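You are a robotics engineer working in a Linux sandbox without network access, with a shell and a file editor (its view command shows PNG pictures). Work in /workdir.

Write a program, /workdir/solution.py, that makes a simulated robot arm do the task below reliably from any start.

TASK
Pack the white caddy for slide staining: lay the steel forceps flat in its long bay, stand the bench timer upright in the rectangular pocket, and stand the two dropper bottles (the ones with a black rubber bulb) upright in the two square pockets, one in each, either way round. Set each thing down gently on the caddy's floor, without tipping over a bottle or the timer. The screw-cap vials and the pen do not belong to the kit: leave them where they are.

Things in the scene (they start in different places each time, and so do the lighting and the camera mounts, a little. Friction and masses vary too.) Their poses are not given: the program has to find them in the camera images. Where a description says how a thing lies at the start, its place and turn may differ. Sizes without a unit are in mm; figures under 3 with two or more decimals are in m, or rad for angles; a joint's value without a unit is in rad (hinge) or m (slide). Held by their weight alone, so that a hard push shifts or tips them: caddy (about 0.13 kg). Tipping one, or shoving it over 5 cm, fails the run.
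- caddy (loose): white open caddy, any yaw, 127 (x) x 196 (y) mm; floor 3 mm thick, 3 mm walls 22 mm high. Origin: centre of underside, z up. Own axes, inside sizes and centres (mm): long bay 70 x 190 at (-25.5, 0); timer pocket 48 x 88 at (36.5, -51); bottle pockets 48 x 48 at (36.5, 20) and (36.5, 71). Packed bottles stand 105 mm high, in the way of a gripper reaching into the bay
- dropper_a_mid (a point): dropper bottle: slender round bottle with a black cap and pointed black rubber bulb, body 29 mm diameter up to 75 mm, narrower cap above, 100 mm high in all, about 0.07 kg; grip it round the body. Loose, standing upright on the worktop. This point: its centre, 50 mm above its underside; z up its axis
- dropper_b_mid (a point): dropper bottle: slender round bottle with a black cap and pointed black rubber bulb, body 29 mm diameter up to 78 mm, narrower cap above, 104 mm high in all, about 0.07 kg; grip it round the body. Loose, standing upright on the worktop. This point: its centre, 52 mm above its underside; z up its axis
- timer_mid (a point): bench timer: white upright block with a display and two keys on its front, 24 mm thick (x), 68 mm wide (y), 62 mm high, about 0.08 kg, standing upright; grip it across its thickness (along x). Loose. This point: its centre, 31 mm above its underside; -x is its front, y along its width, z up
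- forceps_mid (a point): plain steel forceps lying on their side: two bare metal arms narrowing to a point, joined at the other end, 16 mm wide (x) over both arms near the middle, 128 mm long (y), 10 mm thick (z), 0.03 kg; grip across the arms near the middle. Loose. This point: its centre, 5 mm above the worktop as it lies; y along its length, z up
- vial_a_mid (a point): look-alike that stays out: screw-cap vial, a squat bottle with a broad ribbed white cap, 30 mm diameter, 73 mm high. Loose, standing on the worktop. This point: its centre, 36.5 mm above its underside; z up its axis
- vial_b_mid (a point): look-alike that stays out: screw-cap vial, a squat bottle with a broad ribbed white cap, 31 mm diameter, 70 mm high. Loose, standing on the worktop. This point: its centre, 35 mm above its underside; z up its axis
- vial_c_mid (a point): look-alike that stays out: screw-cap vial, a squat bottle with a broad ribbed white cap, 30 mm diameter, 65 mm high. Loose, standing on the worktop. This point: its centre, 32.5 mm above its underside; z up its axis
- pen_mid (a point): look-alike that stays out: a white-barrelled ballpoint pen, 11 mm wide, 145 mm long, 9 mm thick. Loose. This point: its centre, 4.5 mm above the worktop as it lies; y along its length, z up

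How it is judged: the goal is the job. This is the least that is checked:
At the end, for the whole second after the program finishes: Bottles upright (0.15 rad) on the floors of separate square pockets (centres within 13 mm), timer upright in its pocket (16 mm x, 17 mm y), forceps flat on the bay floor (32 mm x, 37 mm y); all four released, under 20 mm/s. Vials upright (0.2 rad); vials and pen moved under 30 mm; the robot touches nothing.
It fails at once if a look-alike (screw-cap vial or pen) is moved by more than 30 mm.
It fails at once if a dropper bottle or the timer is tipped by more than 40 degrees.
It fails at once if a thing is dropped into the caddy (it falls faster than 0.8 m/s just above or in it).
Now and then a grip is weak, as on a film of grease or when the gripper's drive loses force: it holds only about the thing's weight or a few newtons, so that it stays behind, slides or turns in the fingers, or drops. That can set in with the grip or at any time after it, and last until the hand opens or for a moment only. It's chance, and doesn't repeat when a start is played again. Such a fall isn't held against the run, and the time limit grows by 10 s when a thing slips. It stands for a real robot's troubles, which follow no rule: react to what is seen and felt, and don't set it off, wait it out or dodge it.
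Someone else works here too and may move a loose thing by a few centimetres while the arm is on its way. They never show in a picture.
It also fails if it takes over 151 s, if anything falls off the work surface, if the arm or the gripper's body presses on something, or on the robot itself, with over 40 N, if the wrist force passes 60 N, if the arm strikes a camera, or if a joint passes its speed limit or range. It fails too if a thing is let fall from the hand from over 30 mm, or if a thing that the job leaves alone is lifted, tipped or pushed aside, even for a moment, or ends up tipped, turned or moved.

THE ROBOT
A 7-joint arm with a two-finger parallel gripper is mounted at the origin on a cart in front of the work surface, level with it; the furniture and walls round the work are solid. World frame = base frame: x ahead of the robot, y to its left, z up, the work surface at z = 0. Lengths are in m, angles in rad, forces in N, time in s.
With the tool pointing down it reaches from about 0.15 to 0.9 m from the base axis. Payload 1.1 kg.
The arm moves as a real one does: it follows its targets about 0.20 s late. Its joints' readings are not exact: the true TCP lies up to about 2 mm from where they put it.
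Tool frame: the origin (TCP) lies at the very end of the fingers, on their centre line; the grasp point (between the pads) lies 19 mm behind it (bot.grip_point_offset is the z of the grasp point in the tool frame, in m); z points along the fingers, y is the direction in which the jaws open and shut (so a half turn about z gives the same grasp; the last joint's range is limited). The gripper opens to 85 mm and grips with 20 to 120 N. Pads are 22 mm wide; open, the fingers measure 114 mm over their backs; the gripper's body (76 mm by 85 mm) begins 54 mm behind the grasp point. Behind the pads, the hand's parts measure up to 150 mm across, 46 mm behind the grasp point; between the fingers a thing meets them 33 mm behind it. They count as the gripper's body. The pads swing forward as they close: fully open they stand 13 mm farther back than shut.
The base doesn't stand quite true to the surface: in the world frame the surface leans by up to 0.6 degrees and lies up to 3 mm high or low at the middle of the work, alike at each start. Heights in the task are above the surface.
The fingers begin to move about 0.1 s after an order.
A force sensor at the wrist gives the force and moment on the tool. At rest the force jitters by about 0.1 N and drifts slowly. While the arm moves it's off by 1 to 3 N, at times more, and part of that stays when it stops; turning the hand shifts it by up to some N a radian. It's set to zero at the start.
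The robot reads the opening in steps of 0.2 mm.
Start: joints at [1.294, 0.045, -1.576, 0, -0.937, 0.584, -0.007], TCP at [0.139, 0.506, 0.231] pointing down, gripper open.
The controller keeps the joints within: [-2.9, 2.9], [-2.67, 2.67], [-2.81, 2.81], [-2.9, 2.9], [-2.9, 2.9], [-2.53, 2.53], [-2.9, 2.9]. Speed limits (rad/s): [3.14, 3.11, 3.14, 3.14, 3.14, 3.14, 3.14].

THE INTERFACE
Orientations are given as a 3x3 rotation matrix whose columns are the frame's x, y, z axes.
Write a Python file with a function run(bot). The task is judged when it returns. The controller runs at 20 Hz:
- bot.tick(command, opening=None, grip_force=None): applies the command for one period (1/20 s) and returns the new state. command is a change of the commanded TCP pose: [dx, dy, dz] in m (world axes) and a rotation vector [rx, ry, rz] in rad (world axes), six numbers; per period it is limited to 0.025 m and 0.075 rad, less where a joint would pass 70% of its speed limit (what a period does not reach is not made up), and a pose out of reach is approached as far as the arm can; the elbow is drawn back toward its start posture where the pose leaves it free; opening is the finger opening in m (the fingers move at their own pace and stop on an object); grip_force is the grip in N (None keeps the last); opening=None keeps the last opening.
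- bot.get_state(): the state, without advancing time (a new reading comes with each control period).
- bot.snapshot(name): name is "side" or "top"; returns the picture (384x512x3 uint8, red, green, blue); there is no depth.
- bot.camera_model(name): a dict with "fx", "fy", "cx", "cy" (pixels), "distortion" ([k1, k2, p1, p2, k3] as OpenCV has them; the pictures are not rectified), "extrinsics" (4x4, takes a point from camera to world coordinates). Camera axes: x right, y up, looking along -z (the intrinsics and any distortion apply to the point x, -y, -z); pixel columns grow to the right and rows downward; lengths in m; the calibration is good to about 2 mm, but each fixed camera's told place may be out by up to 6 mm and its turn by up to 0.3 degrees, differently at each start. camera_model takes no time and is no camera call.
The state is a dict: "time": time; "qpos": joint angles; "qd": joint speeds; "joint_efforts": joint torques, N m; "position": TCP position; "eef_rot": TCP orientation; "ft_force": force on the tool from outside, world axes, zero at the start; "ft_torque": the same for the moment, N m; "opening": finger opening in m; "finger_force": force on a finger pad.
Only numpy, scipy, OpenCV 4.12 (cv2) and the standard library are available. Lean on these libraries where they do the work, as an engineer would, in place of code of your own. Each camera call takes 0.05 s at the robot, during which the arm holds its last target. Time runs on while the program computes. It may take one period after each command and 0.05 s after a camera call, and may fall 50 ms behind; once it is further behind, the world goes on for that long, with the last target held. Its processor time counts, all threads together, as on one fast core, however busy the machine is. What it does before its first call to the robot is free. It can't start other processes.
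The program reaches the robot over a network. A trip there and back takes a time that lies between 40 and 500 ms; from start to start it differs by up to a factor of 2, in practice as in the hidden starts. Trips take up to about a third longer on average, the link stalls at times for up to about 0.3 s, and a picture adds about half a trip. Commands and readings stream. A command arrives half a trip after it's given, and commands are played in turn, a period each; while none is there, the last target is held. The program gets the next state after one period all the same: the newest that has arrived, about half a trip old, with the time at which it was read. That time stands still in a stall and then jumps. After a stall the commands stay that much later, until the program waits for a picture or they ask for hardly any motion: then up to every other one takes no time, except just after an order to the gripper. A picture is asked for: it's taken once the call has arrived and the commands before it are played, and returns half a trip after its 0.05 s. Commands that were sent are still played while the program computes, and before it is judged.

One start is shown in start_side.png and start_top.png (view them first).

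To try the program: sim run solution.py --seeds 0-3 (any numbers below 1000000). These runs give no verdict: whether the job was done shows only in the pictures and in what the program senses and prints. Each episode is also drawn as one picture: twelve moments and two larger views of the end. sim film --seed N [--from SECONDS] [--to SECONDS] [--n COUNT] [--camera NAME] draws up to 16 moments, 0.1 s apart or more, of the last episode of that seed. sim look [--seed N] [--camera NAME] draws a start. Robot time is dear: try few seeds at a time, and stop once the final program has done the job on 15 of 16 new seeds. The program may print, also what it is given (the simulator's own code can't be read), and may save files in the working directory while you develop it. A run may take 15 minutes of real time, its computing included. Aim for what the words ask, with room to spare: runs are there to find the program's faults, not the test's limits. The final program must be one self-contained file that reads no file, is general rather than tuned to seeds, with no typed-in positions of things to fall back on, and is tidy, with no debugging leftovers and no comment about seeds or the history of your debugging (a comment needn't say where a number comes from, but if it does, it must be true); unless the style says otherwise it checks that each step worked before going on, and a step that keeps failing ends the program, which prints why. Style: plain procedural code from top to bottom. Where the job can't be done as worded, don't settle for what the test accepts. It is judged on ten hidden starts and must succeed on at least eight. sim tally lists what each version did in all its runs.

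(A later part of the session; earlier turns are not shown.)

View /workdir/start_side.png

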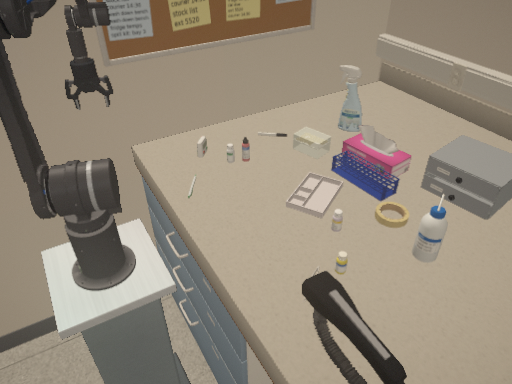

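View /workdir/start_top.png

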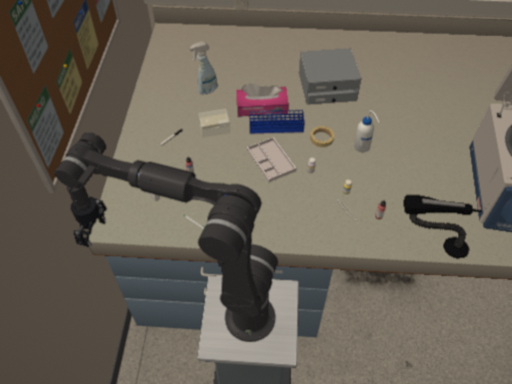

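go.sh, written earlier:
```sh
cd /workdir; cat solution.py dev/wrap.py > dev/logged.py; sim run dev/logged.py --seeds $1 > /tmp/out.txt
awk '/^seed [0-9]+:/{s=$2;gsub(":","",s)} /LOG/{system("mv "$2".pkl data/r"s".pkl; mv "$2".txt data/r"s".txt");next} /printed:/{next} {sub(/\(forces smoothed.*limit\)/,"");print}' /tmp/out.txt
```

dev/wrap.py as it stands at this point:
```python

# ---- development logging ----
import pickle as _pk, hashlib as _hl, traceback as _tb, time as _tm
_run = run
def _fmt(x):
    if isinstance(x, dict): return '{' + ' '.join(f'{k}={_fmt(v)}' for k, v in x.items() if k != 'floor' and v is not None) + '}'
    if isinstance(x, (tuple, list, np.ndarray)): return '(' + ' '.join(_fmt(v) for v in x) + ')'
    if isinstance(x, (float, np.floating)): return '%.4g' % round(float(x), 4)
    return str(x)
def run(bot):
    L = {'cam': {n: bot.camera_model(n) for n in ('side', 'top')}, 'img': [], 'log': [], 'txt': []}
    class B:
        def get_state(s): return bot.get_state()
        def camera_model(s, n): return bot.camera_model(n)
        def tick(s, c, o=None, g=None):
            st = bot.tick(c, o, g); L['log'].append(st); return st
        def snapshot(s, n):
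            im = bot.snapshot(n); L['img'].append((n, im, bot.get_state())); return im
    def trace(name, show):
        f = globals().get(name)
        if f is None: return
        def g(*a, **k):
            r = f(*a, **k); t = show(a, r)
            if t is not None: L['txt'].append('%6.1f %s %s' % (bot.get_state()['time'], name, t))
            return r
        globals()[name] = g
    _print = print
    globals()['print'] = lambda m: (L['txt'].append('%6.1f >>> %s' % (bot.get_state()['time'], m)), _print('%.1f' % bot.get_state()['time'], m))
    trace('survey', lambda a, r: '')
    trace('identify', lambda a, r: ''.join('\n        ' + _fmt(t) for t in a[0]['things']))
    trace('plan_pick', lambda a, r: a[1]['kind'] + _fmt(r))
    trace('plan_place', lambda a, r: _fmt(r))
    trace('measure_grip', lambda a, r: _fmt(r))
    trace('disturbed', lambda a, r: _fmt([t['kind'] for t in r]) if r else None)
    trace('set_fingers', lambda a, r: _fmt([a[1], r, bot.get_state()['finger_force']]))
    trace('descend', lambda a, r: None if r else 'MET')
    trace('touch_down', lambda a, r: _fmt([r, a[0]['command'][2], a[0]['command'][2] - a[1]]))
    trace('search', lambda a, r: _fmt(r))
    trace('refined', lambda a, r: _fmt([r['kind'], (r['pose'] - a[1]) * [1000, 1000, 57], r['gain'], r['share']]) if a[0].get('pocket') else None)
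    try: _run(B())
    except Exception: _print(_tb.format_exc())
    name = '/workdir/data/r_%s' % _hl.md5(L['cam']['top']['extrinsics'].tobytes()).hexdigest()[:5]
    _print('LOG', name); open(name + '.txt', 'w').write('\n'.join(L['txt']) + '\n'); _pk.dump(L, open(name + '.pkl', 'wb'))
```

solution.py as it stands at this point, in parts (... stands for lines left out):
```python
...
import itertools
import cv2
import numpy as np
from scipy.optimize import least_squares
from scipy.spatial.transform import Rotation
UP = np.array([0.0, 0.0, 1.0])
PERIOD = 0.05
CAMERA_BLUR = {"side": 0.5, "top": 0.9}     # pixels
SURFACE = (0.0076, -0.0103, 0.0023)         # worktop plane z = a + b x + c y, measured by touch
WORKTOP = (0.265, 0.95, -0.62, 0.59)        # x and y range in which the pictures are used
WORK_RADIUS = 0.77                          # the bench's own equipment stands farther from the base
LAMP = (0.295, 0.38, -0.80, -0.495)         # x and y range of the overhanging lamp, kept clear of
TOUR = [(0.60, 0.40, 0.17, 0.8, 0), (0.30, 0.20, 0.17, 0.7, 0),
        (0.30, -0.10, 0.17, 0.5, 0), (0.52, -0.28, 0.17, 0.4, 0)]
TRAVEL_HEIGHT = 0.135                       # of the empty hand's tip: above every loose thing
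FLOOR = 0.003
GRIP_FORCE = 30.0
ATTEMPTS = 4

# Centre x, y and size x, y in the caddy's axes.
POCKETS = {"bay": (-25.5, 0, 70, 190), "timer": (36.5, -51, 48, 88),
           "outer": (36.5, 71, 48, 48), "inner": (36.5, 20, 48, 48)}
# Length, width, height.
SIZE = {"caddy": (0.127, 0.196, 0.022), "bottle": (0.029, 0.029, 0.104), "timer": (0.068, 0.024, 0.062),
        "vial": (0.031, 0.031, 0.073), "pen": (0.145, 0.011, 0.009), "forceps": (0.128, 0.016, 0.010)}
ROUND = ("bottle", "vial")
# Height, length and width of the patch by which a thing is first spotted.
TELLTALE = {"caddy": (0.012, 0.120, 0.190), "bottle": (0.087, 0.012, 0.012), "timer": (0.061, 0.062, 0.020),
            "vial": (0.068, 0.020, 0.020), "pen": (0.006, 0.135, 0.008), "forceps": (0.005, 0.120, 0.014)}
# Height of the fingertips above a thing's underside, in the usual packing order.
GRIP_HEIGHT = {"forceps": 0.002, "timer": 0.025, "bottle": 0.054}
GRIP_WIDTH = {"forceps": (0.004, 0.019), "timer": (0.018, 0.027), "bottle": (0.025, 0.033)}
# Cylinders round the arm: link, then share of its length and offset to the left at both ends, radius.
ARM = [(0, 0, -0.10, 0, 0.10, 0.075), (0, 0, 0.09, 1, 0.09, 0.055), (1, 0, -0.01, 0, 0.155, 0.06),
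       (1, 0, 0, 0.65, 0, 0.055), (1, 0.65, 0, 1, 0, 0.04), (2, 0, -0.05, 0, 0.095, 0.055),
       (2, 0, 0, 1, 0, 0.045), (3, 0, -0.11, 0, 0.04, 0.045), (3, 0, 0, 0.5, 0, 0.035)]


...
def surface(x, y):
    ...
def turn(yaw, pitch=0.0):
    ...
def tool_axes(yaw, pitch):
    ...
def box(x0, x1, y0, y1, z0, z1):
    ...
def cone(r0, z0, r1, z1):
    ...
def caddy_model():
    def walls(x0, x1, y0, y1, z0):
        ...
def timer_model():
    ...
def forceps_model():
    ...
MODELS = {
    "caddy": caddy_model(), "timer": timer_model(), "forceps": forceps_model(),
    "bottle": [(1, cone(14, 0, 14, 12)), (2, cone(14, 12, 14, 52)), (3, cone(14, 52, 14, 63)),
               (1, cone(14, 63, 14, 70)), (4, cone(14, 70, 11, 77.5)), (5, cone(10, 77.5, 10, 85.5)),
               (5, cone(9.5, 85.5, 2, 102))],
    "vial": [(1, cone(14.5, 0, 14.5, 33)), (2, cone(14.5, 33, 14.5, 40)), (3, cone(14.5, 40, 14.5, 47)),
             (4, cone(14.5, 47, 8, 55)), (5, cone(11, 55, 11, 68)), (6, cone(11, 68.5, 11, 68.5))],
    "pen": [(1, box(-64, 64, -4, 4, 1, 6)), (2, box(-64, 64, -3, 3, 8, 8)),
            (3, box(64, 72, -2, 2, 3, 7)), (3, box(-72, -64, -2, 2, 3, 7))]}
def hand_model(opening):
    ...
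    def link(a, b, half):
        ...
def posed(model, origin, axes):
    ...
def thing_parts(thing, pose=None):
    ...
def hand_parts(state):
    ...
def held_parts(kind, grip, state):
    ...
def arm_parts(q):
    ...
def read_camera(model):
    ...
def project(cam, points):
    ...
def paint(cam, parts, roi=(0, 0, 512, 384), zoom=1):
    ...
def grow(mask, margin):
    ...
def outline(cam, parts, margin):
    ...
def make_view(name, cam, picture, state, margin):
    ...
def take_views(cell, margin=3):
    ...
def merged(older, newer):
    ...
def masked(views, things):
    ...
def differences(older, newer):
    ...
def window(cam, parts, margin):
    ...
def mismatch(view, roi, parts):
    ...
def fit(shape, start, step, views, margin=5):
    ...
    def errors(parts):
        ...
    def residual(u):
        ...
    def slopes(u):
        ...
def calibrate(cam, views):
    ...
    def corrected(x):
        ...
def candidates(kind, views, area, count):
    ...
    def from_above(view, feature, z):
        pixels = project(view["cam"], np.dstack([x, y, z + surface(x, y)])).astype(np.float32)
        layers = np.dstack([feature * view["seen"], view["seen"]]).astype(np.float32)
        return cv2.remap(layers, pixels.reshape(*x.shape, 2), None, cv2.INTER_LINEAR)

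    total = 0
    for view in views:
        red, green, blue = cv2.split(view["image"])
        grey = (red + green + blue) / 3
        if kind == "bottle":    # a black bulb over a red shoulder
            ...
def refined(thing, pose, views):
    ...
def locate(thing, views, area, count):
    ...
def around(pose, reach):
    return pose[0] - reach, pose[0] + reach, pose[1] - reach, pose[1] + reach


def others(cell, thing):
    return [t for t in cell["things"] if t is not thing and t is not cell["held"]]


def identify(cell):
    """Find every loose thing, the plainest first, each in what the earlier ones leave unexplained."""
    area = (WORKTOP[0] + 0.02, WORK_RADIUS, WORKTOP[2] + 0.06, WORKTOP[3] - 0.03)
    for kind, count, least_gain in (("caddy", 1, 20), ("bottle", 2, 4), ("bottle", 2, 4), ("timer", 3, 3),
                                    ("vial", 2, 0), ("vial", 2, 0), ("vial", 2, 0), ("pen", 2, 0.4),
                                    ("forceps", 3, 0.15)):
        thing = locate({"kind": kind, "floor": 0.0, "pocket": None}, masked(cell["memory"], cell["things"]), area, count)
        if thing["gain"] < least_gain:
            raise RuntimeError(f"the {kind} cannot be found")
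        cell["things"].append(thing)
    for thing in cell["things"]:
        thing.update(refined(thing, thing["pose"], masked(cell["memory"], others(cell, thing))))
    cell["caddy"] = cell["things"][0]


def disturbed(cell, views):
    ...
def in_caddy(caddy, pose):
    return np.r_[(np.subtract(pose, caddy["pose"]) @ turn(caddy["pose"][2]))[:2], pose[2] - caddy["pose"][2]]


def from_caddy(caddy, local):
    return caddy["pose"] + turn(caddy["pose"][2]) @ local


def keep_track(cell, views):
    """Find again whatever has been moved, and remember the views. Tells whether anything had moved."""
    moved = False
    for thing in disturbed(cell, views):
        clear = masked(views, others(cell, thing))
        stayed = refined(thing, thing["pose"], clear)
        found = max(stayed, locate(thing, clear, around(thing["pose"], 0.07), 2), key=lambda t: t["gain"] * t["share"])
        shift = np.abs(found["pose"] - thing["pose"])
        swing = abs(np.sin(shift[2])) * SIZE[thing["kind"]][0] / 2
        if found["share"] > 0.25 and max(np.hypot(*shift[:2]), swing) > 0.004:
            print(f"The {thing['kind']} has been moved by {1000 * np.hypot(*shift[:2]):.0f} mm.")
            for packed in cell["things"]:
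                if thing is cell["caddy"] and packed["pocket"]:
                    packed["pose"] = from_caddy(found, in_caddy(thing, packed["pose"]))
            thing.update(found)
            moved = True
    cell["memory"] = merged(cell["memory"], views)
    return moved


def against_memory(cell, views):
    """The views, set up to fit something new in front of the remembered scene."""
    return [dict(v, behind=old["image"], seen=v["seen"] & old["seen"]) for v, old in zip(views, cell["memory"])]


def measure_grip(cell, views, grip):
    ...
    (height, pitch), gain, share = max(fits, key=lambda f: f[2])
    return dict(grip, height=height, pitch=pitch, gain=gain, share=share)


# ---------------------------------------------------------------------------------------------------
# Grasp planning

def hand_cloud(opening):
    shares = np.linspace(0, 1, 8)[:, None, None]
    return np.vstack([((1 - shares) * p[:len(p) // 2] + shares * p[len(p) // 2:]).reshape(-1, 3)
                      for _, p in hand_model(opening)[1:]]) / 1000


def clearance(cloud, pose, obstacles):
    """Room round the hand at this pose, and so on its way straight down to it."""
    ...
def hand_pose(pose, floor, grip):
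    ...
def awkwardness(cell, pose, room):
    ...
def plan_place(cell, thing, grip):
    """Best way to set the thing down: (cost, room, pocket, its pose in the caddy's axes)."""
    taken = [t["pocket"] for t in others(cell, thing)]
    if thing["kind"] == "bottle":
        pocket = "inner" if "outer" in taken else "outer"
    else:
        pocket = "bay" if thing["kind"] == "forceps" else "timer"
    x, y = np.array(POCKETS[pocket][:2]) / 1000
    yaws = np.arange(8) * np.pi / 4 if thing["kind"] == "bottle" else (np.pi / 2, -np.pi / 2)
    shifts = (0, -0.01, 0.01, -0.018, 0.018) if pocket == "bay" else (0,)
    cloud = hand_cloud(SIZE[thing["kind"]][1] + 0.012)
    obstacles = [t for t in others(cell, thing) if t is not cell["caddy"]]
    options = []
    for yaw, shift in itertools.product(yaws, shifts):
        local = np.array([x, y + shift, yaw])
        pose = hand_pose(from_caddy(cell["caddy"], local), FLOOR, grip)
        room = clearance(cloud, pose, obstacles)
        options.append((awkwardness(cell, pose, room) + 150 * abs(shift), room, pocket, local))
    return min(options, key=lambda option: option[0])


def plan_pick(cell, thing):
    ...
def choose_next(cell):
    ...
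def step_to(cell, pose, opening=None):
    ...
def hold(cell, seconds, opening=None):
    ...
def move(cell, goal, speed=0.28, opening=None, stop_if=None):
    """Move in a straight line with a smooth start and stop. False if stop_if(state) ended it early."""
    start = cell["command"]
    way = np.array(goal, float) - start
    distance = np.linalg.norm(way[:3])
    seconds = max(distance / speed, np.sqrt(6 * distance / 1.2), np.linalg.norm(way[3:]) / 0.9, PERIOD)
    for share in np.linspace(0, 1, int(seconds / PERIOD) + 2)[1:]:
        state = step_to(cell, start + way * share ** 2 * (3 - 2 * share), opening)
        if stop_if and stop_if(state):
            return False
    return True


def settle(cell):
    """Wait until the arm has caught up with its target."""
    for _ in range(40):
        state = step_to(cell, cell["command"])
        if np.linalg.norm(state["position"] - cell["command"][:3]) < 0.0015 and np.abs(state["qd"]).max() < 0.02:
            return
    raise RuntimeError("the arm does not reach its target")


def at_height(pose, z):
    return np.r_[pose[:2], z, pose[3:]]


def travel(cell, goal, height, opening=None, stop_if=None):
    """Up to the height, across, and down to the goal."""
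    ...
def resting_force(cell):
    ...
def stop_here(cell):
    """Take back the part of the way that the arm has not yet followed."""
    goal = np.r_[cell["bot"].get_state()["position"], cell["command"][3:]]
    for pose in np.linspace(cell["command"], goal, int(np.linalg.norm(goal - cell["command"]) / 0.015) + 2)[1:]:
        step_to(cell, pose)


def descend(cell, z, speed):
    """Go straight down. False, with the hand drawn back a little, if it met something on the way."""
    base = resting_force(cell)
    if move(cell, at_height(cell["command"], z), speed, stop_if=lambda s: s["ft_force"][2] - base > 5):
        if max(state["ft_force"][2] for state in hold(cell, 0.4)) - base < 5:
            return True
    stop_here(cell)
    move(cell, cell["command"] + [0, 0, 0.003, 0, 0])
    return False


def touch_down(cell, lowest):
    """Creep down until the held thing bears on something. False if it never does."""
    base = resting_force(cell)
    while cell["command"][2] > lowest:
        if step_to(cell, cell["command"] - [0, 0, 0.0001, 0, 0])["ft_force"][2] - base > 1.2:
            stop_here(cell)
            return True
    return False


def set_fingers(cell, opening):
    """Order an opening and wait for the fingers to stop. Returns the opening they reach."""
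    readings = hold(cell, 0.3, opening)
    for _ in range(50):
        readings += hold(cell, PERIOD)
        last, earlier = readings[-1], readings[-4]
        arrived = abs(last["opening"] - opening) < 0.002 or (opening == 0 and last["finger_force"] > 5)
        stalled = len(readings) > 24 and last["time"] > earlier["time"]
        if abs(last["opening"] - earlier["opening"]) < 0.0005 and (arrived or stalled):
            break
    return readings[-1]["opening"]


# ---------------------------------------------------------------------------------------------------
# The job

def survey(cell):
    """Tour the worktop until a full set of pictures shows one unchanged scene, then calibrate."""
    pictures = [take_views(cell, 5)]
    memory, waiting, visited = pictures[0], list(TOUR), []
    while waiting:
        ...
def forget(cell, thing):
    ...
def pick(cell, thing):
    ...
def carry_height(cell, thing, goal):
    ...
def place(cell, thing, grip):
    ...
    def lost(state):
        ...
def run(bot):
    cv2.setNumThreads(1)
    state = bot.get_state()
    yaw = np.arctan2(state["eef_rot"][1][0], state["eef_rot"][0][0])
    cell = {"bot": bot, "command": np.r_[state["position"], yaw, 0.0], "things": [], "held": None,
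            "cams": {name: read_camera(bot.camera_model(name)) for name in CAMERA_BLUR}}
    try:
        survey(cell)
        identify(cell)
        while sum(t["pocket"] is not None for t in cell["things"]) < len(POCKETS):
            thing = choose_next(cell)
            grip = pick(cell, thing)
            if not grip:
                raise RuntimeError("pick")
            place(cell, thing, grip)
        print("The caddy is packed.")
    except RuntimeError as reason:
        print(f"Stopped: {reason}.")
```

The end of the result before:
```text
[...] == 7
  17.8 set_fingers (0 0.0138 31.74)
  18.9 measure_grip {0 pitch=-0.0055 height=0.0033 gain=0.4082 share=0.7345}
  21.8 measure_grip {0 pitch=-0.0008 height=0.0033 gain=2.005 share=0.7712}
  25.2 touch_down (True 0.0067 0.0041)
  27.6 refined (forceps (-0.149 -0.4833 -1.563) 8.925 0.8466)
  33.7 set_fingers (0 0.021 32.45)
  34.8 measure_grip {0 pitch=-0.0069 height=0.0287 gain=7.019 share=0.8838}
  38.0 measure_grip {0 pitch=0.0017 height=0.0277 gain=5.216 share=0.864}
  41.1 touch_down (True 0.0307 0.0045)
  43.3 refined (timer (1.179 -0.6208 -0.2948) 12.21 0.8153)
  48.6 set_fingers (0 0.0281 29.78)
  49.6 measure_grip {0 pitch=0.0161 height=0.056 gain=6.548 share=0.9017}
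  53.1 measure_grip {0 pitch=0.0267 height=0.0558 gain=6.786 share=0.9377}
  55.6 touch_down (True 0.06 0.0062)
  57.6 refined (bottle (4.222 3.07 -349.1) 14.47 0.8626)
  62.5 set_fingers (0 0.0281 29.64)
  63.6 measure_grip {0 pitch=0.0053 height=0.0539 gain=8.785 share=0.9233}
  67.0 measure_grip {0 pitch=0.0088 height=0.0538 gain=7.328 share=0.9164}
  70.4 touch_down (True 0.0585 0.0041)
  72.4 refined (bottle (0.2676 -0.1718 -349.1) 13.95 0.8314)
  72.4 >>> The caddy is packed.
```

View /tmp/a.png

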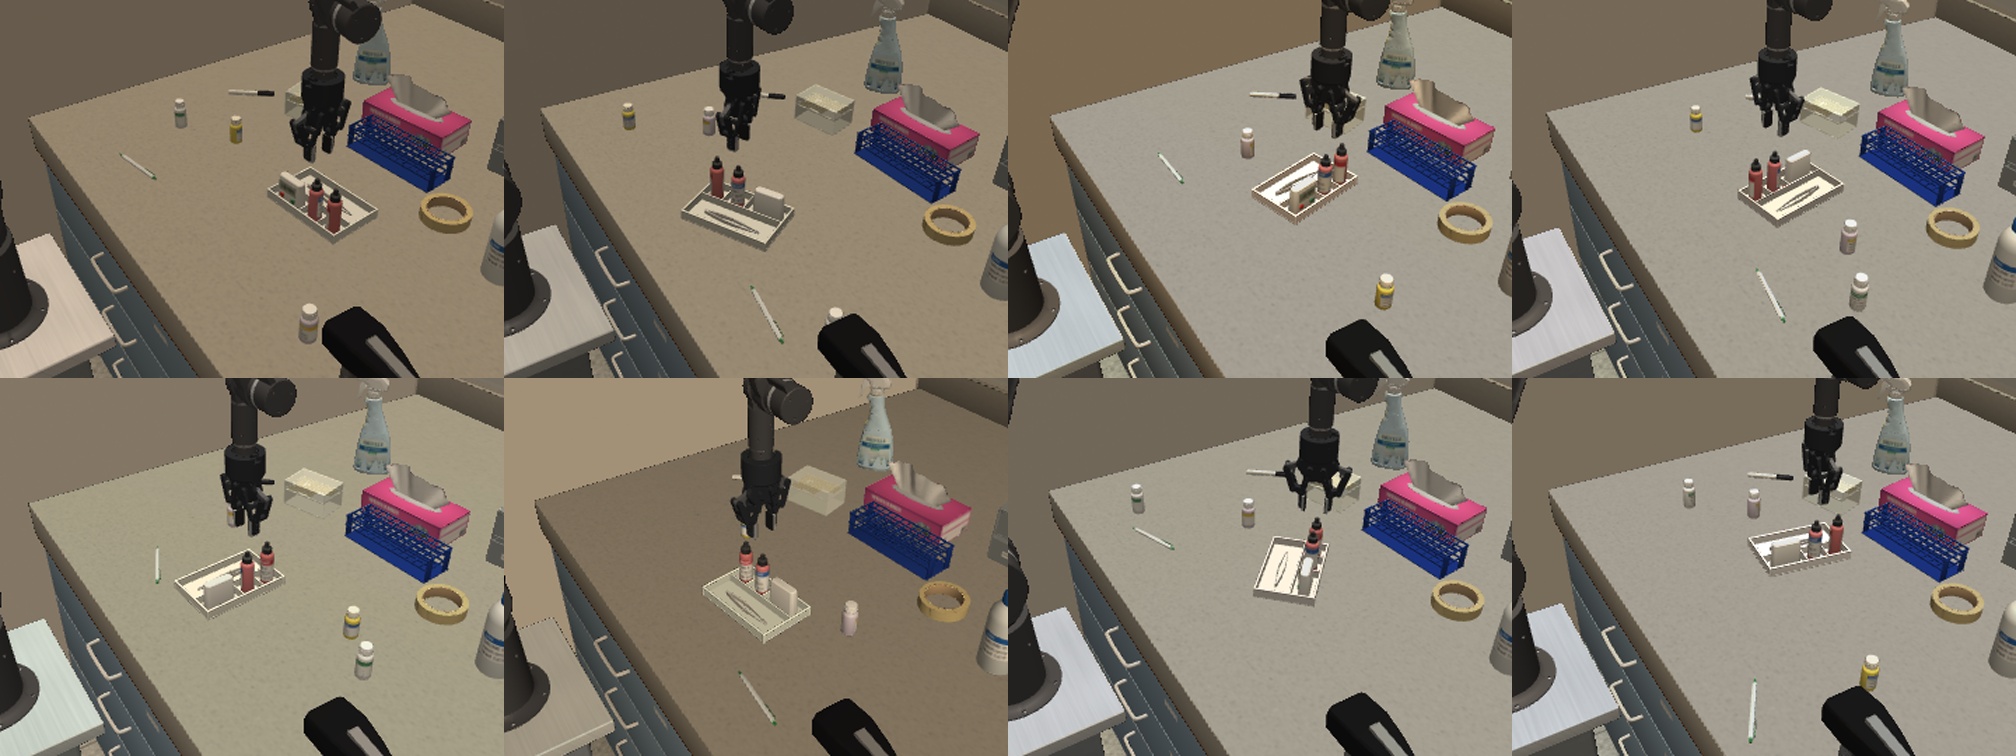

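```bash
cd /workdir; python3 - <<'E'
import pickle,sys,numpy as np
D=pickle.load(open('data/r7.pkl','rb'))
for s in D['log']:
    if 54.3<s['time']<56.2: print(round(s['time'],2),(s['position']*1000).round(1),s['ft_force'].round(1),round(s['opening']*1000,1),round(s['finger_force'],1))
for k in (0,3,5,13,20):
    L=pickle.load(open(f'data/r{k}.pkl','rb'))['log'];Q=np.abs([s['qd'] for s in L]);i,j=np.unravel_index(Q.argmax(),Q.shape);print(k,L[i]['time'],j,Q.max(0).round(2))
    F=np.array([s['finger_force'] for s in L]);O=np.array([s['opening'] for s in L]);h=np.convolve(F>15,np.ones(7),'same')==7
    seg=np.split(np.nonzero(h)[0],np.nonzero(np.diff(np.nonzero(h)[0])>1)[0]+1);print([(F[g].min().round(1),F[g].max().round(1),(np.ptp(O[g])*1000).round(1),len(g)/20) for g in seg])
E
```

```text
54.33 [734.5  24.1  73.8] [-0.2 -0.5 -1.3] 28.1 31.7
54.38 [734.5  24.1  71.5] [-0.7 -0.  -1.2] 28.1 31.7
54.43 [734.5  24.1  69.3] [ 0.  -0.2 -0.9] 28.1 31.7
54.48 [734.5  24.1  67.6] [-0.8 -0.2 -1.4] 28.1 31.7
54.52 [734.5  24.1  65.8] [-0.1 -0.8 -1.1] 28.1 31.7
54.59 [734.5  24.1  63.7] [-0.1 -1.  -0.8] 28.1 31.7
54.63 [734.5  24.1  62.6] [ 0.1 -0.2 -0.9] 28.1 31.7
54.68 [734.5  24.1  61.7] [-0.3 -0.6 -1.2] 28.1 31.7
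54.73 [734.5  24.1  61. ] [ 0.4 -1.  -1.4] 28.1 31.7
54.78 [734.5  24.1  60.6] [ 0.2 -0.9 -1.4] 28.1 31.7
54.82 [734.6  24.1  60.5] [ 0.1 -0.9 -1.6] 28.1 31.7
54.82 [734.6  24.1  60.5] [ 0.1 -0.9 -1.6] 28.1 31.7
54.82 [734.6  24.1  60.5] [ 0.1 -0.9 -1.6] 28.1 31.7
54.98 [734.7  24.1  60.3] [-0.3 -0.7 -1.4] 28.1 31.7
55.02 [734.7  24.1  60.3] [-0.  -0.8 -1.1] 28.1 31.7
55.08 [734.7  24.1  60.2] [-0.3 -0.8 -1.3] 28.1 31.7
55.12 [734.7  24.1  60.2] [-0.1 -0.6 -1.1] 28.1 31.7
55.18 [734.8  24.1  60.2] [-0.1 -0.7 -1.1] 28.1 31.7
55.23 [734.8  24.1  60.1] [-0.2 -0.9 -1.2] 28.1 31.7
55.28 [734.8  24.1  60.1] [-0.1 -0.8 -1. ] 28.1 31.7
55.33 [734.8  24.1  60.1] [-0.2 -0.6 -1. ] 28.1 31.7
55.38 [734.8  24.1  60. ] [-0.2 -0.9 -0.5] 28.1 31.7
55.39 [734.8  24.1  60. ] [-0.2 -0.4 -0.1] 28.1 31.7
55.39 [734.8  24.1  60. ] [-0.2 -0.4 -0.1] 28.1 31.7
55.53 [734.9  24.1  60. ] [-0.2 -0.8  0.9] 28.1 31.9
55.58 [734.9  24.1  60. ] [-0.3 -0.9  1.6] 28.1 32.0
55.63 [734.9  24.1  60. ] [-0.6 -0.7  2.1] 28.1 32.0
55.68 [735.   24.1  60. ] [-0.4 -0.7  3.1] 28.1 32.2
55.73 [735.   24.1  60. ] [-0.4 -1.   3.6] 28.1 32.2
55.77 [735.   24.1  60. ] [-0.4 -1.   3.5] 28.1 32.2
55.84 [734.9  24.1  59.8] [ 0.  -0.9  0.2] 34.0 0.0
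55.88 [734.9  24.1  59.6] [-0.1 -0.9 -0.2] 38.8 0.0
55.93 [734.8  24.1  59.4] [-0.1 -0.6 -0.1] 40.1 0.0
55.98 [734.8  24.1  59.4] [-0.1 -0.5 -0.3] 40.1 0.0
56.03 [734.8  24.1  59.4] [-0.2 -0.6 -0.4] 40.1 0.0
56.08 [734.8  24.1  59.4] [-0.2 -0.7 -0.2] 40.1 0.0
56.13 [734.8  24.1  59.4] [-0.2 -0.6 -0.2] 40.1 0.0
56.18 [734.8  24.1  59.4] [ 0.  -0.6 -0.2] 40.1 0.0
0 36.925 6 [1.13 0.9  0.97 0.45 0.3  0.37 1.74]
[(np.float64(27.8), np.float64(30.4), np.float64(0.2), 7.9), (np.float64(31.4), np.float64(32.4), np.float64(0.0), 7.65), (np.float64(29.6), np.float64(29.6), np.float64(0.0), 8.15), (np.float64(29.3), np.float64(29.6), np.float64(0.0), 6.95)]
3 38.2 6 [1.14 0.9  0.97 0.01 0.3  0.37 1.65]
[(np.float64(31.2), np.float64(31.6), np.float64(0.0), 6.8), (np.float64(31.6), np.float64(32.6), np.float64(0.0), 8.0), (np.float64(29.6), np.float64(30.1), np.float64(0.2), 7.2), (np.float64(29.6), np.float64(29.7), np.float64(0.0), 7.35)]
5 19.975 6 [1.13 0.88 0.9  0.59 0.3  0.35 1.65]
[(np.float64(30.6), np.float64(31.1), np.float64(0.0), 7.5), (np.float64(31.1), np.float64(32.3), np.float64(0.0), 8.5), (np.float64(29.5), np.float64(29.9), np.float64(0.2), 6.95), (np.float64(29.6), np.float64(30.0), np.float64(0.0), 8.2)]
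13 19.9917 6 [1.13 0.9  0.94 0.12 0.3  0.45 1.88]
[(np.float64(31.1), np.float64(31.6), np.float64(0.0), 7.45), (np.float64(30.7), np.float64(31.9), np.float64(0.0), 7.2), (np.float64(29.6), np.float64(30.0), np.float64(0.2), 8.0), (np.float64(29.6), np.float64(29.7), np.float64(0.0), 7.5)]
20 20.7917 6 [1.13 0.88 0.97 0.02 0.3  0.37 1.86]
[(np.float64(31.8), np.float64(32.4), np.float64(0.0), 7.75), (np.float64(31.5), np.float64(32.0), np.float64(0.0), 8.05), (np.float64(29.6), np.float64(30.1), np.float64(0.2), 7.1), (np.float64(29.5), np.float64(29.6), np.float64(0.0), 7.35)]
```

```bash
cd /workdir; python3 - <<'E'
s=open('solution.py').read()
def rep(a,b):
    global s
    assert s.count(a)==1,a
    s=s.replace(a,b)
def between(a,b,new):
    global s
    i=s.index(a);j=s.index(b,i) if b else len(s);s=s[:i]+new+s[j:]

rep('''TOUR = [''','''SEARCH_AREA = (0.285, 0.77, -0.56, 0.56)    # x and y range of a loose thing's centre
TOUR = [''')
rep('''# Height of the fingertips above''','''# Contrast that a fit must explain to count as a sighting.
LEAST_GAIN = {"caddy": 20, "bottle": 3, "timer": 2.5, "vial": 0, "pen": 0.4, "forceps": 0.15}
# Height of the fingertips above''')
rep('GRIP_WIDTH = {','# Opening to be expected with the thing in the fingers.\nGRIP_WIDTH = {')
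rep('''        if kind == "bottle":    # a black bulb over a red shoulder''','''        if "behind" in view:    # whatever is new
            novelty = np.abs(view["image"] - view["behind"]).max(2)
            flat = from_above(view, np.clip(novelty - 0.03, 0, 0.1), SIZE[kind][2] / 2)
        elif kind == "bottle":    # a black bulb over a red shoulder''')
between('def identify','    for thing in cell["things"]:\n        thing.update(refined','''def identify(cell):
    """Find every loose thing, the plainest first, each in what the earlier ones leave unexplained."""
    for kind in ("caddy", "bottle", "bottle", "timer", "vial", "vial", "vial", "pen", "forceps"):
        thing = {"kind": kind, "floor": 0.0, "pocket": None, "tries": 0}
        thing = locate(thing, masked(cell["memory"], cell["things"]), SEARCH_AREA, 1 if kind == "caddy" else 3)
        if thing["gain"] < LEAST_GAIN[kind]:
            raise RuntimeError(f"the {kind} cannot be found")
        cell["things"].append(thing)
''')
rep('''def keep_track''','''def pocket_holding(cell, thing):
    """The thing's own kind of pocket, if it stands inside one."""
    x, y, yaw = in_caddy(cell["caddy"], thing["pose"])
    half = np.array(SIZE[thing["kind"]][:2]) / 2
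    extent = half if thing["kind"] in ROUND else np.abs(turn(yaw)[:2, :2]) @ half
    for name in free_pockets(cell, thing):
        centre, size = np.reshape(POCKETS[name], (2, 2)) / 1000
        if np.all(np.abs((x, y) - centre) + extent < size / 2 + 0.004):
            return name
    return None


def free_pockets(cell, thing):
    taken = [t["pocket"] for t in others(cell, thing)]
    return [name for name in HOMES[thing["kind"]] if name not in taken]


def keep_track''')
rep('''# Length, width, height.''','''HOMES = {"forceps": ["bay"], "timer": ["timer"], "bottle": ["outer", "inner"]}
# Length, width, height.''')
between('def against_memory','# ------','''def against_memory(cell, views, thing, place):
    """The views, set up to fit the thing near this place in front of the remembered scene."""
    result = []
    for view, old in zip(views, cell["memory"]):
        eye = view["cam"]["at"][:2]
        nearer = [t for t in others(cell, thing) if t["kind"] in ("bottle", "timer", "vial")
                  and np.linalg.norm(t["pose"][:2] - eye) < np.linalg.norm(place[:2] - eye)]
        result += masked([dict(view, behind=old["image"], seen=view["seen"] & old["seen"])], nearer)
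    return result


def measure_grip(cell, views, grip):
    """How far the held thing has slid down and turned in the fingers; zero where that is not plain."""
    thing, state = cell["held"], views[0]["state"]
    views = against_memory(cell, views, thing, state["position"])

    def shape(slip):
        return held_parts(thing["kind"], dict(grip, height=grip["height"] + slip[0], pitch=grip["pitch"] + slip[1]), state)

    starts = [(0, 0), (0, -0.35), (0, 0.35)] + [(0.012, 0), (0.026, 0)] * (thing["kind"] != "forceps")
    (slide, tilt), gain, share = max((fit(shape, start, (0.0015, 0.04), views, 12) for start in starts),
                                     key=lambda f: f[1])
    if share < 0.5 or gain < 2 * LEAST_GAIN["forceps"]:
        return 0.0, 0.0
    return max(slide, 0.0), tilt * (abs(tilt) > 0.17)


''')
rep('''def hand_cloud(opening):
''','''def hand_cloud(opening):
    """Points on the gripper in the tool frame, a little broader than the model for the pictures."""
''')
rep('hand_model(opening)[1:]]) / 1000','hand_model(opening)[1:]]) * [1.25, 1.03, 1] / 1000')
between('    taken = [t["pocket"] for t in others(cell, thing)]\n    if thing','    x, y = np.array(POCKETS','    pocket = free_pockets(cell, thing)[0]\n')
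rep('''(cost, room, pocket, its pose in the caddy's axes)''','''(cost, room, its pose there)''')
rep('''        local = np.array([x, y + shift, yaw])
        pose = hand_pose(from_caddy(cell["caddy"], local), FLOOR, grip)''','''        target = from_caddy(cell["caddy"], [x, y + shift, yaw])
        pose = hand_pose(target, FLOOR, grip)''')
rep("room, pocket, local))","room, target))")
rep('''    distance = np.linalg.norm(way[:3])
    seconds = max(distance / speed, np.sqrt(6 * distance / 1.2), np.linalg.norm(way[3:]) / 0.9, PERIOD)''',
'''    distance = np.linalg.norm(way[:3])
    twist = way[3] - np.arctan2(goal[1], goal[0]) + np.arctan2(start[1], start[0])
    seconds = max(distance / speed, np.sqrt(6 * distance / 1.2), np.linalg.norm(way[3:]) / 0.9, abs(twist), PERIOD)''')
between('def settle','def at_height','''def settle(cell, stop_if=None):
    """Wait until the arm has caught up with its target. False if stop_if(state) ended the wait."""
    for _ in range(50):
        state = step_to(cell, cell["command"])
        if stop_if and stop_if(state):
            return False
        if np.linalg.norm(state["position"] - cell["command"][:3]) < 0.002 and np.abs(state["qd"]).max() < 0.02:
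            return True
    raise RuntimeError("the arm does not reach its target")


''')
between('def descend','def set_fingers','''def descend(cell, z, speed):
    """Go straight down. False if the hand met something on the way."""
    base = resting_force(cell)

    def met(state):
        return state["ft_force"][2] - base > 5

    if move(cell, at_height(cell["command"], z), speed, stop_if=met) and settle(cell, met):
        return True
    stop_here(cell)
    return False


def creep(cell, lowest, speed, force):
    """Go down slowly until the upward force on the hand reaches this level. False if it never does."""
    heights = np.r_[np.arange(cell["command"][2], lowest, -speed * PERIOD), np.full(9, min(lowest, cell["command"][2]))]
    for z in heights:
        if step_to(cell, at_height(cell["command"], z))["ft_force"][2] > force:
            stop_here(cell)
            return True
    return False


def set_down(cell, z, highest):
    """Lower the held thing until it bears on something, which is expected with the hand at height z.

    Returns False if it does so with the hand above the highest height."""
    while creep(cell, z + 0.002, 0.01, resting_force(cell) + 2):
        move(cell, cell["command"] + [0, 0, 0.002, 0, 0])
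        hold(cell, 0.4)
        if creep(cell, cell["command"][2] - 0.005, 0.003, resting_force(cell) + 1.5):
            return cell["command"][2] < highest
    creep(cell, z - 0.003, 0.002, resting_force(cell) + 1.2)
    return True


''')
between('def pick','def run','''def approach(cell, thing):
    """Bring the open fingers round the thing, following it if it is moved. Returns the grip, or None."""
    for _ in range(ATTEMPTS):
        _, room, pose, opening, grip = plan_pick(cell, thing)
        if room < 0:
            raise RuntimeError(f"there is no room to take the {thing['kind']} without touching its neighbours")
        hover = at_height(pose, surface(*pose[:2]) + max(SIZE[thing["kind"]][2] + 0.02, 0.05))
        travel(cell, hover, TRAVEL_HEIGHT, opening)
        settle(cell)
        if keep_track(cell, take_views(cell)):
            continue
        if not descend(cell, pose[2], 0.06):
            print(f"The hand met something on its way down to the {thing['kind']}.")
            return None
        if not any(t is thing for t in disturbed(cell, take_views(cell))):
            return grip
        move(cell, hover, 0.18)
        settle(cell)
        keep_track(cell, take_views(cell))
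    return None


def take_hold(cell, thing, grip):
    """Close the fingers, and test the grip by pressing the thing lightly against what it stands on."""
    kind, planned = thing["kind"], cell["command"][2]
    base = resting_force(cell)
    grip["width"] = set_fingers(cell, 0.0)
    if not GRIP_WIDTH[kind][0] < grip["width"] < GRIP_WIDTH[kind][1]:
        print(f"The fingers closed to {1000 * grip['width']:.0f} mm, which is not the {kind}.")
        return False
    if cell["bot"].get_state()["finger_force"] < GRIP_FORCE / 2 or not creep(cell, planned - 0.0018, 0.003, base + 2.5):
        print(f"The grip on the {kind} is weak.")
        return False
    grip["height"] += cell["bot"].get_state()["position"][2] - planned
    return True


def carry_height(cell, thing, grip, goal):
    """Height for the fingertips at which the hand and its load clear everything along the way."""
    way = np.linspace(cell["command"][:2], goal[:2], 60)
    reach = SIZE[thing["kind"]][0] / 2 + abs(grip["along"]) + 0.02
    height = cell["command"][2]
    for other in others(cell, thing):
        length, width, top = SIZE[other["kind"]]
        top += surface(*other["pose"][:2]) + other["floor"]
        gap = np.linalg.norm(way - other["pose"][:2], axis=1).min() - np.hypot(length, width) / 2
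        if gap < reach:
            height = max(height, top + grip["height"] + 0.025)
        elif gap < 0.12:
            height = max(height, top + 0.01)
    return height


def deliver(cell, thing, grip):
    """Carry the held thing to its pocket and set it down. Returns where it should now be found."""
    kind, origin = thing["kind"], cell["command"]

    def empty(state):
        return state["opening"] < 0.003

    def slipping(state):
        return state["opening"] < grip["width"] - 0.003 or state["finger_force"] < GRIP_FORCE / 2

    goal = hand_pose(plan_place(cell, thing, grip)[2], FLOOR, grip)
    if not move(cell, at_height(origin, carry_height(cell, thing, grip, goal)), 0.12, stop_if=slipping):
        print(f"The {kind} is slipping as it is lifted.")
        settle(cell)
        if not empty(cell["bot"].get_state()):
            descend(cell, min(cell["command"][2], origin[2] + 0.035), 0.06)
            set_down(cell, origin[2], np.inf)
        return thing["pose"]
    for tries_left in range(ATTEMPTS, -1, -1):
        _, room, target = plan_place(cell, thing, grip)
        if room < 0:
            raise RuntimeError(f"there is no room to set the {kind} into its pocket")
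        goal = hand_pose(target, FLOOR, grip)
        height = carry_height(cell, thing, grip, goal)
        if not (travel(cell, at_height(goal, goal[2] + 0.04), height, stop_if=empty) and settle(cell, empty)):
            print(f"The {kind} has slipped out of the fingers.")
            return target
        views = take_views(cell)
        slide, tilt = measure_grip(cell, views, grip)
        load = [part for drop in (0, 0.015, 0.03) for part in held_parts(
            kind, dict(grip, height=grip["height"] + drop, pitch=grip["pitch"] + tilt), views[0]["state"])]
        if keep_track(cell, [dict(v, seen=v["seen"] & ~outline(v["cam"], load, 4)) for v in views]):
            continue
        if tilt and tries_left > 2:
            print(f"The {kind} has turned in the fingers by {np.degrees(tilt):.0f} degrees.")
            grip["pitch"] = np.clip(grip["pitch"] + tilt, -0.7, 0.7)
            continue
        descend(cell, goal[2] + min(0.024 + slide, 0.04), 0.04)
        if set_down(cell, goal[2], goal[2] + slide + 0.014):
            return target
        print(f"The {kind} meets something above the caddy's floor.")
        move(cell, at_height(goal, goal[2] + 0.06), 0.1)
        settle(cell)
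        caddy = cell["caddy"]
        caddy.update(refined(caddy, caddy["pose"], masked(cell["memory"], others(cell, caddy))))
    raise RuntimeError(f"the {kind} does not go into its pocket")


def let_go(cell, thing):
    """Open the fingers just clear of the thing and draw straight up."""
    set_fingers(cell, max(cell["bot"].get_state()["opening"], SIZE[thing["kind"]][1] - 0.002) + 0.012)
    cell["held"] = None
    move(cell, at_height(cell["command"], max(cell["command"][2], TRAVEL_HEIGHT + 0.02)), 0.12)


def find_again(cell, thing, expected):
    """Look for the thing where it is expected, then everywhere, and note where it has ended up."""
    kind, fresh = thing["kind"], None

    def fitted(pose):
        inside = np.all(np.abs(in_caddy(cell["caddy"], pose)[:2]) < np.divide(SIZE["caddy"][:2], 2))
        return refined(dict(thing, floor=FLOOR * inside), pose, against_memory(cell, fresh, thing, pose))

    def convincing(found):
        return found["gain"] > LEAST_GAIN[kind] and found["share"] > (0.35 if kind == "forceps" else 0.5)

    for vantage in [cell["command"]] + sorted(TOUR, key=lambda pose: abs(pose[1] - cell["command"][1])):
        travel(cell, np.array(vantage), TRAVEL_HEIGHT + 0.02)
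        settle(cell)
        views = take_views(cell)
        fresh = merged(fresh or views, views)
        found = fitted(expected)
        if not convincing(found) or np.linalg.norm((found["pose"] - expected)[:2]) > 0.008:
            guesses = candidates(kind, against_memory(cell, fresh, thing, cell["cams"]["side"]["at"]), SEARCH_AREA, 3)
            found = max([found] + [fitted(fitted(np.array(pose))["pose"]) for pose in guesses],
                        key=lambda t: t["gain"] * t["share"])
        if convincing(found):
            thing.update(found)
            thing["pocket"] = pocket_holding(cell, thing)
            cell["memory"] = [dict(view, seen=view["seen"] & (new["seen"] | ~outline(view["cam"], thing_parts(thing), 2)))
                              for view, new in zip(merged(cell["memory"], fresh), fresh)]
            return
    raise RuntimeError(f"the {kind} cannot be found again; it may have fallen over")


''')
between('            thing = choose_next(cell)','        print("The caddy is packed','''            thing = choose_next(cell)
            thing["tries"] += 1
            if thing["tries"] > ATTEMPTS:
                raise RuntimeError(f"the {thing['kind']} is still not packed after {ATTEMPTS} tries")
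            grip = approach(cell, thing)
            expected = thing["pose"]
            forget(cell, thing)
            if grip and take_hold(cell, thing, grip):
                cell["held"] = thing
                expected = deliver(cell, thing, grip)
            let_go(cell, thing)
            find_again(cell, thing, expected)
''')
open('solution.py','w').write(s)

s=open('dev/wrap.py').read()
rep("    trace('touch_down', lambda a, r: _fmt([r, a[0]['command'][2], a[0]['command'][2] - a[1]]))","    trace('creep', lambda a, r: _fmt([r, a[2], a[0]['command'][2] - a[1]]))\n    trace('find_again', lambda a, r: _fmt([a[1], (a[1]['pose'] - a[2])[:2] * 1000]))\n    trace('carry_height', lambda a, r: _fmt(r - a[2]['height']))\n    trace('fit', lambda a, r: _fmt(r) if len(a) > 4 and a[4] == 12 else None)")
s=s.replace("    trace('refined'","    #trace('refined'")
rep("    try: _run(B())","    if 'inject' in globals(): inject(B, bot)\n    try: _run(B())")
open('dev/wrap.py','w').write(s)
E
sed -i 's#cat solution.py dev/wrap.py#cat solution.py dev/wrap.py $2#' dev/go.sh; bash dev/go.sh 30-33; cat data/r30.txt; grep -hE "creep|find_again" data/r3[123].txt
```

```text
seed 30: ran (100.28 s, 4.03 s of it while the program computed)
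  peaks : {'wrist_N': 8.18, 'joint_speed': 0.36}
    56.9 The grip on the bottle is weak.
    80.4 The grip on the bottle is weak.
    98.9 The caddy is packed.
seed 31: stopped at 23.32 s: the arm or the gripper's body pressed on something with over 40 N (arm wrist1 on barcode_scanner_c1) (23.32 s, 3.1 s of it while the program computed)
  peaks : {'wrist_N': 1.87, 'joint_speed': 0.36}; upsets: ['dropper_a was moved 18 mm at 7.6 s']
seed 32: ran (89.88 s, 4.0 s of it while the program computed)
  peaks : {'wrist_N': 11.46, 'joint_speed': 0.36}
    54.3 The grip on the bottle is weak.
    88.5 The caddy is packed.
seed 33: ran (84.81 s, 4.02 s of it while the program computed)
  peaks : {'wrist_N': 8.08, 'joint_speed': 0.45}; upsets: ['dropper_a was moved 18 mm at 3.3 s']
    83.4 The caddy is packed.
seed 30 drawn, picture: /workdir/pics/film_39_30.png
seed 31 drawn, picture: /workdir/pics/film_39_31.png
seed 32 drawn, picture: /workdir/pics/film_39_32.png
seed 33 drawn, picture: /workdir/pics/film_39_33.png
4 run
   9.8 survey 
  12.5 identify 
        {kind=caddy tries=0 pose=(0.5817 -0.0689 0.5764) gain=233.6 share=0.937}
        {kind=bottle tries=0 pose=(0.5452 -0.354 0) gain=21.94 share=0.6873}
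        {kind=bottle tries=0 pose=(0.4854 0.3222 0) gain=18.01 share=0.8128}
        {kind=timer tries=0 pose=(0.4481 -0.4269 1.918) gain=11.72 share=0.9075}
        {kind=vial tries=0 pose=(0.6682 -0.2145 0) gain=8.518 share=0.5887}
        {kind=vial tries=0 pose=(0.6882 0.2038 0) gain=7.211 share=0.6201}
        {kind=vial tries=0 pose=(0.4268 0.3829 0) gain=6.613 share=0.5469}
        {kind=pen tries=0 pose=(0.4066 -0.2848 1.276) gain=6.341 share=0.6345}
        {kind=forceps tries=0 pose=(0.3969 0.2018 1.84) gain=2.285 share=0.5891}
  12.5 plan_pick forceps(1.008 0.0772 (0.3969 0.2018 0.006 1.84 0) 0.042 {along=0 pitch=0 height=0.002})
  12.5 plan_pick forceps(1.008 0.0772 (0.3969 0.2018 0.006 1.84 0) 0.042 {along=0 pitch=0 height=0.002})
  18.1 set_fingers (0 0.014 28.33)
  18.4 creep (True 0.003 0.0025)
  18.4 plan_place (0.2152 0.1094 (0.5603 -0.0827 2.147))
  18.4 carry_height 0.0485
  18.9 plan_place (0.2152 0.1094 (0.5603 -0.0827 2.147))
  18.9 carry_height 0.0485
  21.3 fit ((0.0029 0.0443) 1.451 0.5054)
  21.3 fit ((-0.0004 -0.3764) 0 0)
  21.3 fit ((-0.0049 0.3697) 0 0)
  21.3 measure_grip (0.0029 0)
  25.4 creep (False 0.01 0)
  27.3 creep (True 0.002 0.003)
  27.8 set_fingers (0.026 0.0261 0)
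  29.8 find_again ({kind=forceps pocket=bay tries=1 pose=(0.5572 -0.0812 2.1) gain=14.24 share=0.8002} (-3.085 1.52))
  29.9 plan_pick timer(2.36 0.0316 (0.4481 -0.4269 0.027 -1.224 0) 0.05 {along=0 pitch=0 height=0.025})
  30.0 plan_pick timer(2.36 0.0316 (0.4481 -0.4269 0.027 -1.224 0) 0.05 {along=0 pitch=0 height=0.025})
  37.7 set_fingers (0 0.021 32.25)
  37.8 creep (True 0.003 0.0026)
  37.8 plan_place (0.1607 0.0287 (0.6401 -0.0917 -0.9944))
  37.8 carry_height 0.1302
  38.9 plan_place (0.1607 0.0287 (0.6401 -0.0917 -0.9944))
  38.9 carry_height 0.1302
  42.2 fit ((0.0032 0.0039) 3.849 0.7617)
  42.2 fit ((0.0033 -0.0418) 3.398 0.6594)
  42.3 fit ((0.0033 0.0302) 3.781 0.7424)
  42.3 fit ((0.0096 0.0035) 3.38 0.6579)
  42.4 fit ((0.0092 0.0151) 3.407 0.6537)
  42.4 measure_grip (0.0032 0)
  46.3 creep (False 0.01 0)
  48.0 creep (True 0.002 0.0035)
  48.6 set_fingers (0.034 0.034 0)
  50.5 find_again ({kind=timer pocket=timer tries=1 pose=(0.6384 -0.0947 -0.9861) gain=23.99 share=0.8967} (-1.743 -2.999))
  50.5 plan_pick bottle(0.037 0.0966 (0.5452 -0.354 0.0552 -1.047 0) 0.055 {along=0 pitch=0 height=0.054})
  50.5 plan_pick bottle(0.037 0.0966 (0.5452 -0.354 0.0552 -1.047 0) 0.055 {along=0 pitch=0 height=0.054})
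  55.8 set_fingers (0 0.0281 29.99)
  56.9 creep (False 0.003 0)
  56.9 >>> The grip on the bottle is weak.
  57.4 set_fingers (0.0409 0.0409 0)
  59.1 find_again ({kind=bottle tries=1 pose=(0.5444 -0.3545 0) gain=22 share=0.6931} (-0.7989 -0.4204))
  59.1 plan_pick bottle(0 0.0965 (0.5444 -0.3545 0.0552 -1.047 0) 0.055 {along=0 pitch=0 height=0.054})
  59.1 plan_pick bottle(0 0.0965 (0.5444 -0.3545 0.0552 -1.047 0) 0.055 {along=0 pitch=0 height=0.054})
  63.0 set_fingers (0 0.0281 29.51)
  63.1 creep (True 0.003 0.0025)
  63.1 plan_place (0.037 0.0499 (0.5736 0.0106 5.289))
  63.1 carry_height 0.0485
  63.6 plan_place (0.037 0.0499 (0.5736 0.0106 5.289))
  63.6 carry_height 0.0485
  66.0 fit ((0 0) 2.699 0.4362)
  66.1 fit ((-0 -0.0051) 2.666 0.4308)
  66.1 fit ((-0.0001 0.0003) 2.695 0.4285)
  66.1 fit ((0.0134 0.0013) 2.243 0.3544)
  66.1 fit ((0.0184 -0.0016) 1.763 0.2722)
  66.1 measure_grip (0 0)
  69.9 creep (False 0.01 0)
  71.7 creep (True 0.002 0.0034)
  72.2 set_fingers (0.0401 0.0401 0)
  73.8 find_again ({kind=bottle pocket=outer tries=2 pose=(0.5725 0.0088 0) gain=9.641 share=0.6041} (-1.133 -1.794))
  73.8 plan_pick bottle(0.037 0.0477 (0.4854 0.3222 0.0573 -1.047 0) 0.055 {along=0 pitch=0 height=0.054})
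  73.8 plan_pick bottle(0.037 0.0477 (0.4854 0.3222 0.0573 -1.047 0) 0.055 {along=0 pitch=0 height=0.054})
  79.2 set_fingers (0 0.0283 30.03)
  80.4 creep (False 0.003 0)
  80.4 >>> The grip on the bottle is weak.
  80.8 set_fingers (0.0409 0.0409 0)
  82.5 find_again ({kind=bottle tries=1 pose=(0.4859 0.3226 0) gain=8.677 share=0.7375} (0.4591 0.3808))
  82.5 plan_pick bottle(0 0.0476 (0.4859 0.3226 0.0573 -1.047 0) 0.055 {along=0 pitch=0 height=0.054})
  82.5 plan_pick bottle(0 0.0476 (0.4859 0.3226 0.0573 -1.047 0) 0.055 {along=0 pitch=0 height=0.054})
  86.6 set_fingers (0 0.0283 30.13)
  86.7 creep (True 0.003 0.0026)
  86.7 plan_place (0.037 0.0205 (0.6014 -0.0322 5.289))
  86.7 carry_height 0.1337
  87.8 plan_place (0.037 0.0205 (0.6014 -0.0322 5.289))
  87.8 carry_height 0.1337
  91.0 fit ((-0.0001 -0.0042) 3.43 0.6334)
  91.1 fit ((-0.0001 -0.0041) 3.43 0.6281)
  91.1 fit ((0.0001 -0.0056) 3.43 0.6279)
  91.1 fit ((0.0132 0.0054) 2.899 0.5344)
  91.1 fit ((0.0164 0.0015) 2.465 0.4531)
  91.1 measure_grip (0 -0)
  94.9 creep (False 0.01 0)
  96.8 creep (True 0.002 0.003)
  97.3 set_fingers (0.0403 0.0402 0)
  98.9 find_again ({kind=bottle pocket=inner tries=2 pose=(0.6024 -0.0317 0) gain=13.48 share=0.7183} (0.9988 0.5162))
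  98.9 >>> The caddy is packed.
  18.7 creep (True 0.003 0.0025)
  25.6 creep (False 0.01 0)
  27.5 creep (True 0.002 0.0031)
  30.3 find_again ({kind=forceps pocket=bay tries=1 pose=(0.5021 0.088 6.731) gain=7.203 share=0.818} (-0.1879 -0.1751))
  36.2 creep (True 0.003 0.0026)
  43.7 creep (False 0.01 0)
  45.4 creep (True 0.002 0.0035)
  47.8 find_again ({kind=timer pocket=timer tries=1 pose=(0.4833 0.0087 6.735) gain=18.33 share=0.8903} (-0.6093 -1.307))
  54.3 creep (False 0.003 0)
  56.4 find_again ({kind=bottle tries=1 pose=(0.5123 -0.3487 0) gain=29.43 share=0.9014} (0.2897 -0.248))
  60.4 creep (True 0.003 0.0026)
  67.5 creep (False 0.01 0)
  69.2 creep (True 0.002 0.0034)
  71.2 find_again ({kind=bottle pocket=outer tries=2 pose=(0.5946 0.0661 0) gain=13.82 share=0.8578} (1.2 2.129))
  76.6 creep (True 0.003 0.0026)
  84.5 creep (False 0.01 0)
  86.4 creep (True 0.002 0.0031)
  88.5 find_again ({kind=bottle pocket=inner tries=1 pose=(0.5481 0.0409 0) gain=12.76 share=0.8443} (0.4307 -0.5418))
  21.3 creep (True 0.003 0.0025)
  30.1 creep (False 0.01 0)
  31.9 creep (True 0.002 0.0034)
  34.4 find_again ({kind=forceps pocket=bay tries=1 pose=(0.6161 0.013 6.281) gain=7.719 share=0.8344} (-1.274 0.0182))
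  40.1 creep (True 0.003 0.0026)
  47.4 creep (False 0.01 0)
  49.2 creep (True 0.002 0.0031)
  51.5 find_again ({kind=timer pocket=timer tries=1 pose=(0.5693 -0.0516 6.292) gain=19.84 share=0.8306} (1.626 -1.43))
  56.5 creep (True 0.003 0.0026)
  62.9 creep (False 0.01 0)
  64.7 creep (True 0.002 0.0032)
  66.7 find_again ({kind=bottle pocket=outer tries=1 pose=(0.6919 -0.0451 0) gain=13.53 share=0.7887} (2.171 2.366))
  71.8 creep (True 0.003 0.0026)
  79.6 creep (False 0.01 0)
  81.5 creep (True 0.002 0.003)
  83.4 find_again ({kind=bottle pocket=inner tries=1 pose=(0.6384 -0.0495 0) gain=20.96 share=0.8742} (-0.3242 -0.8494))
```

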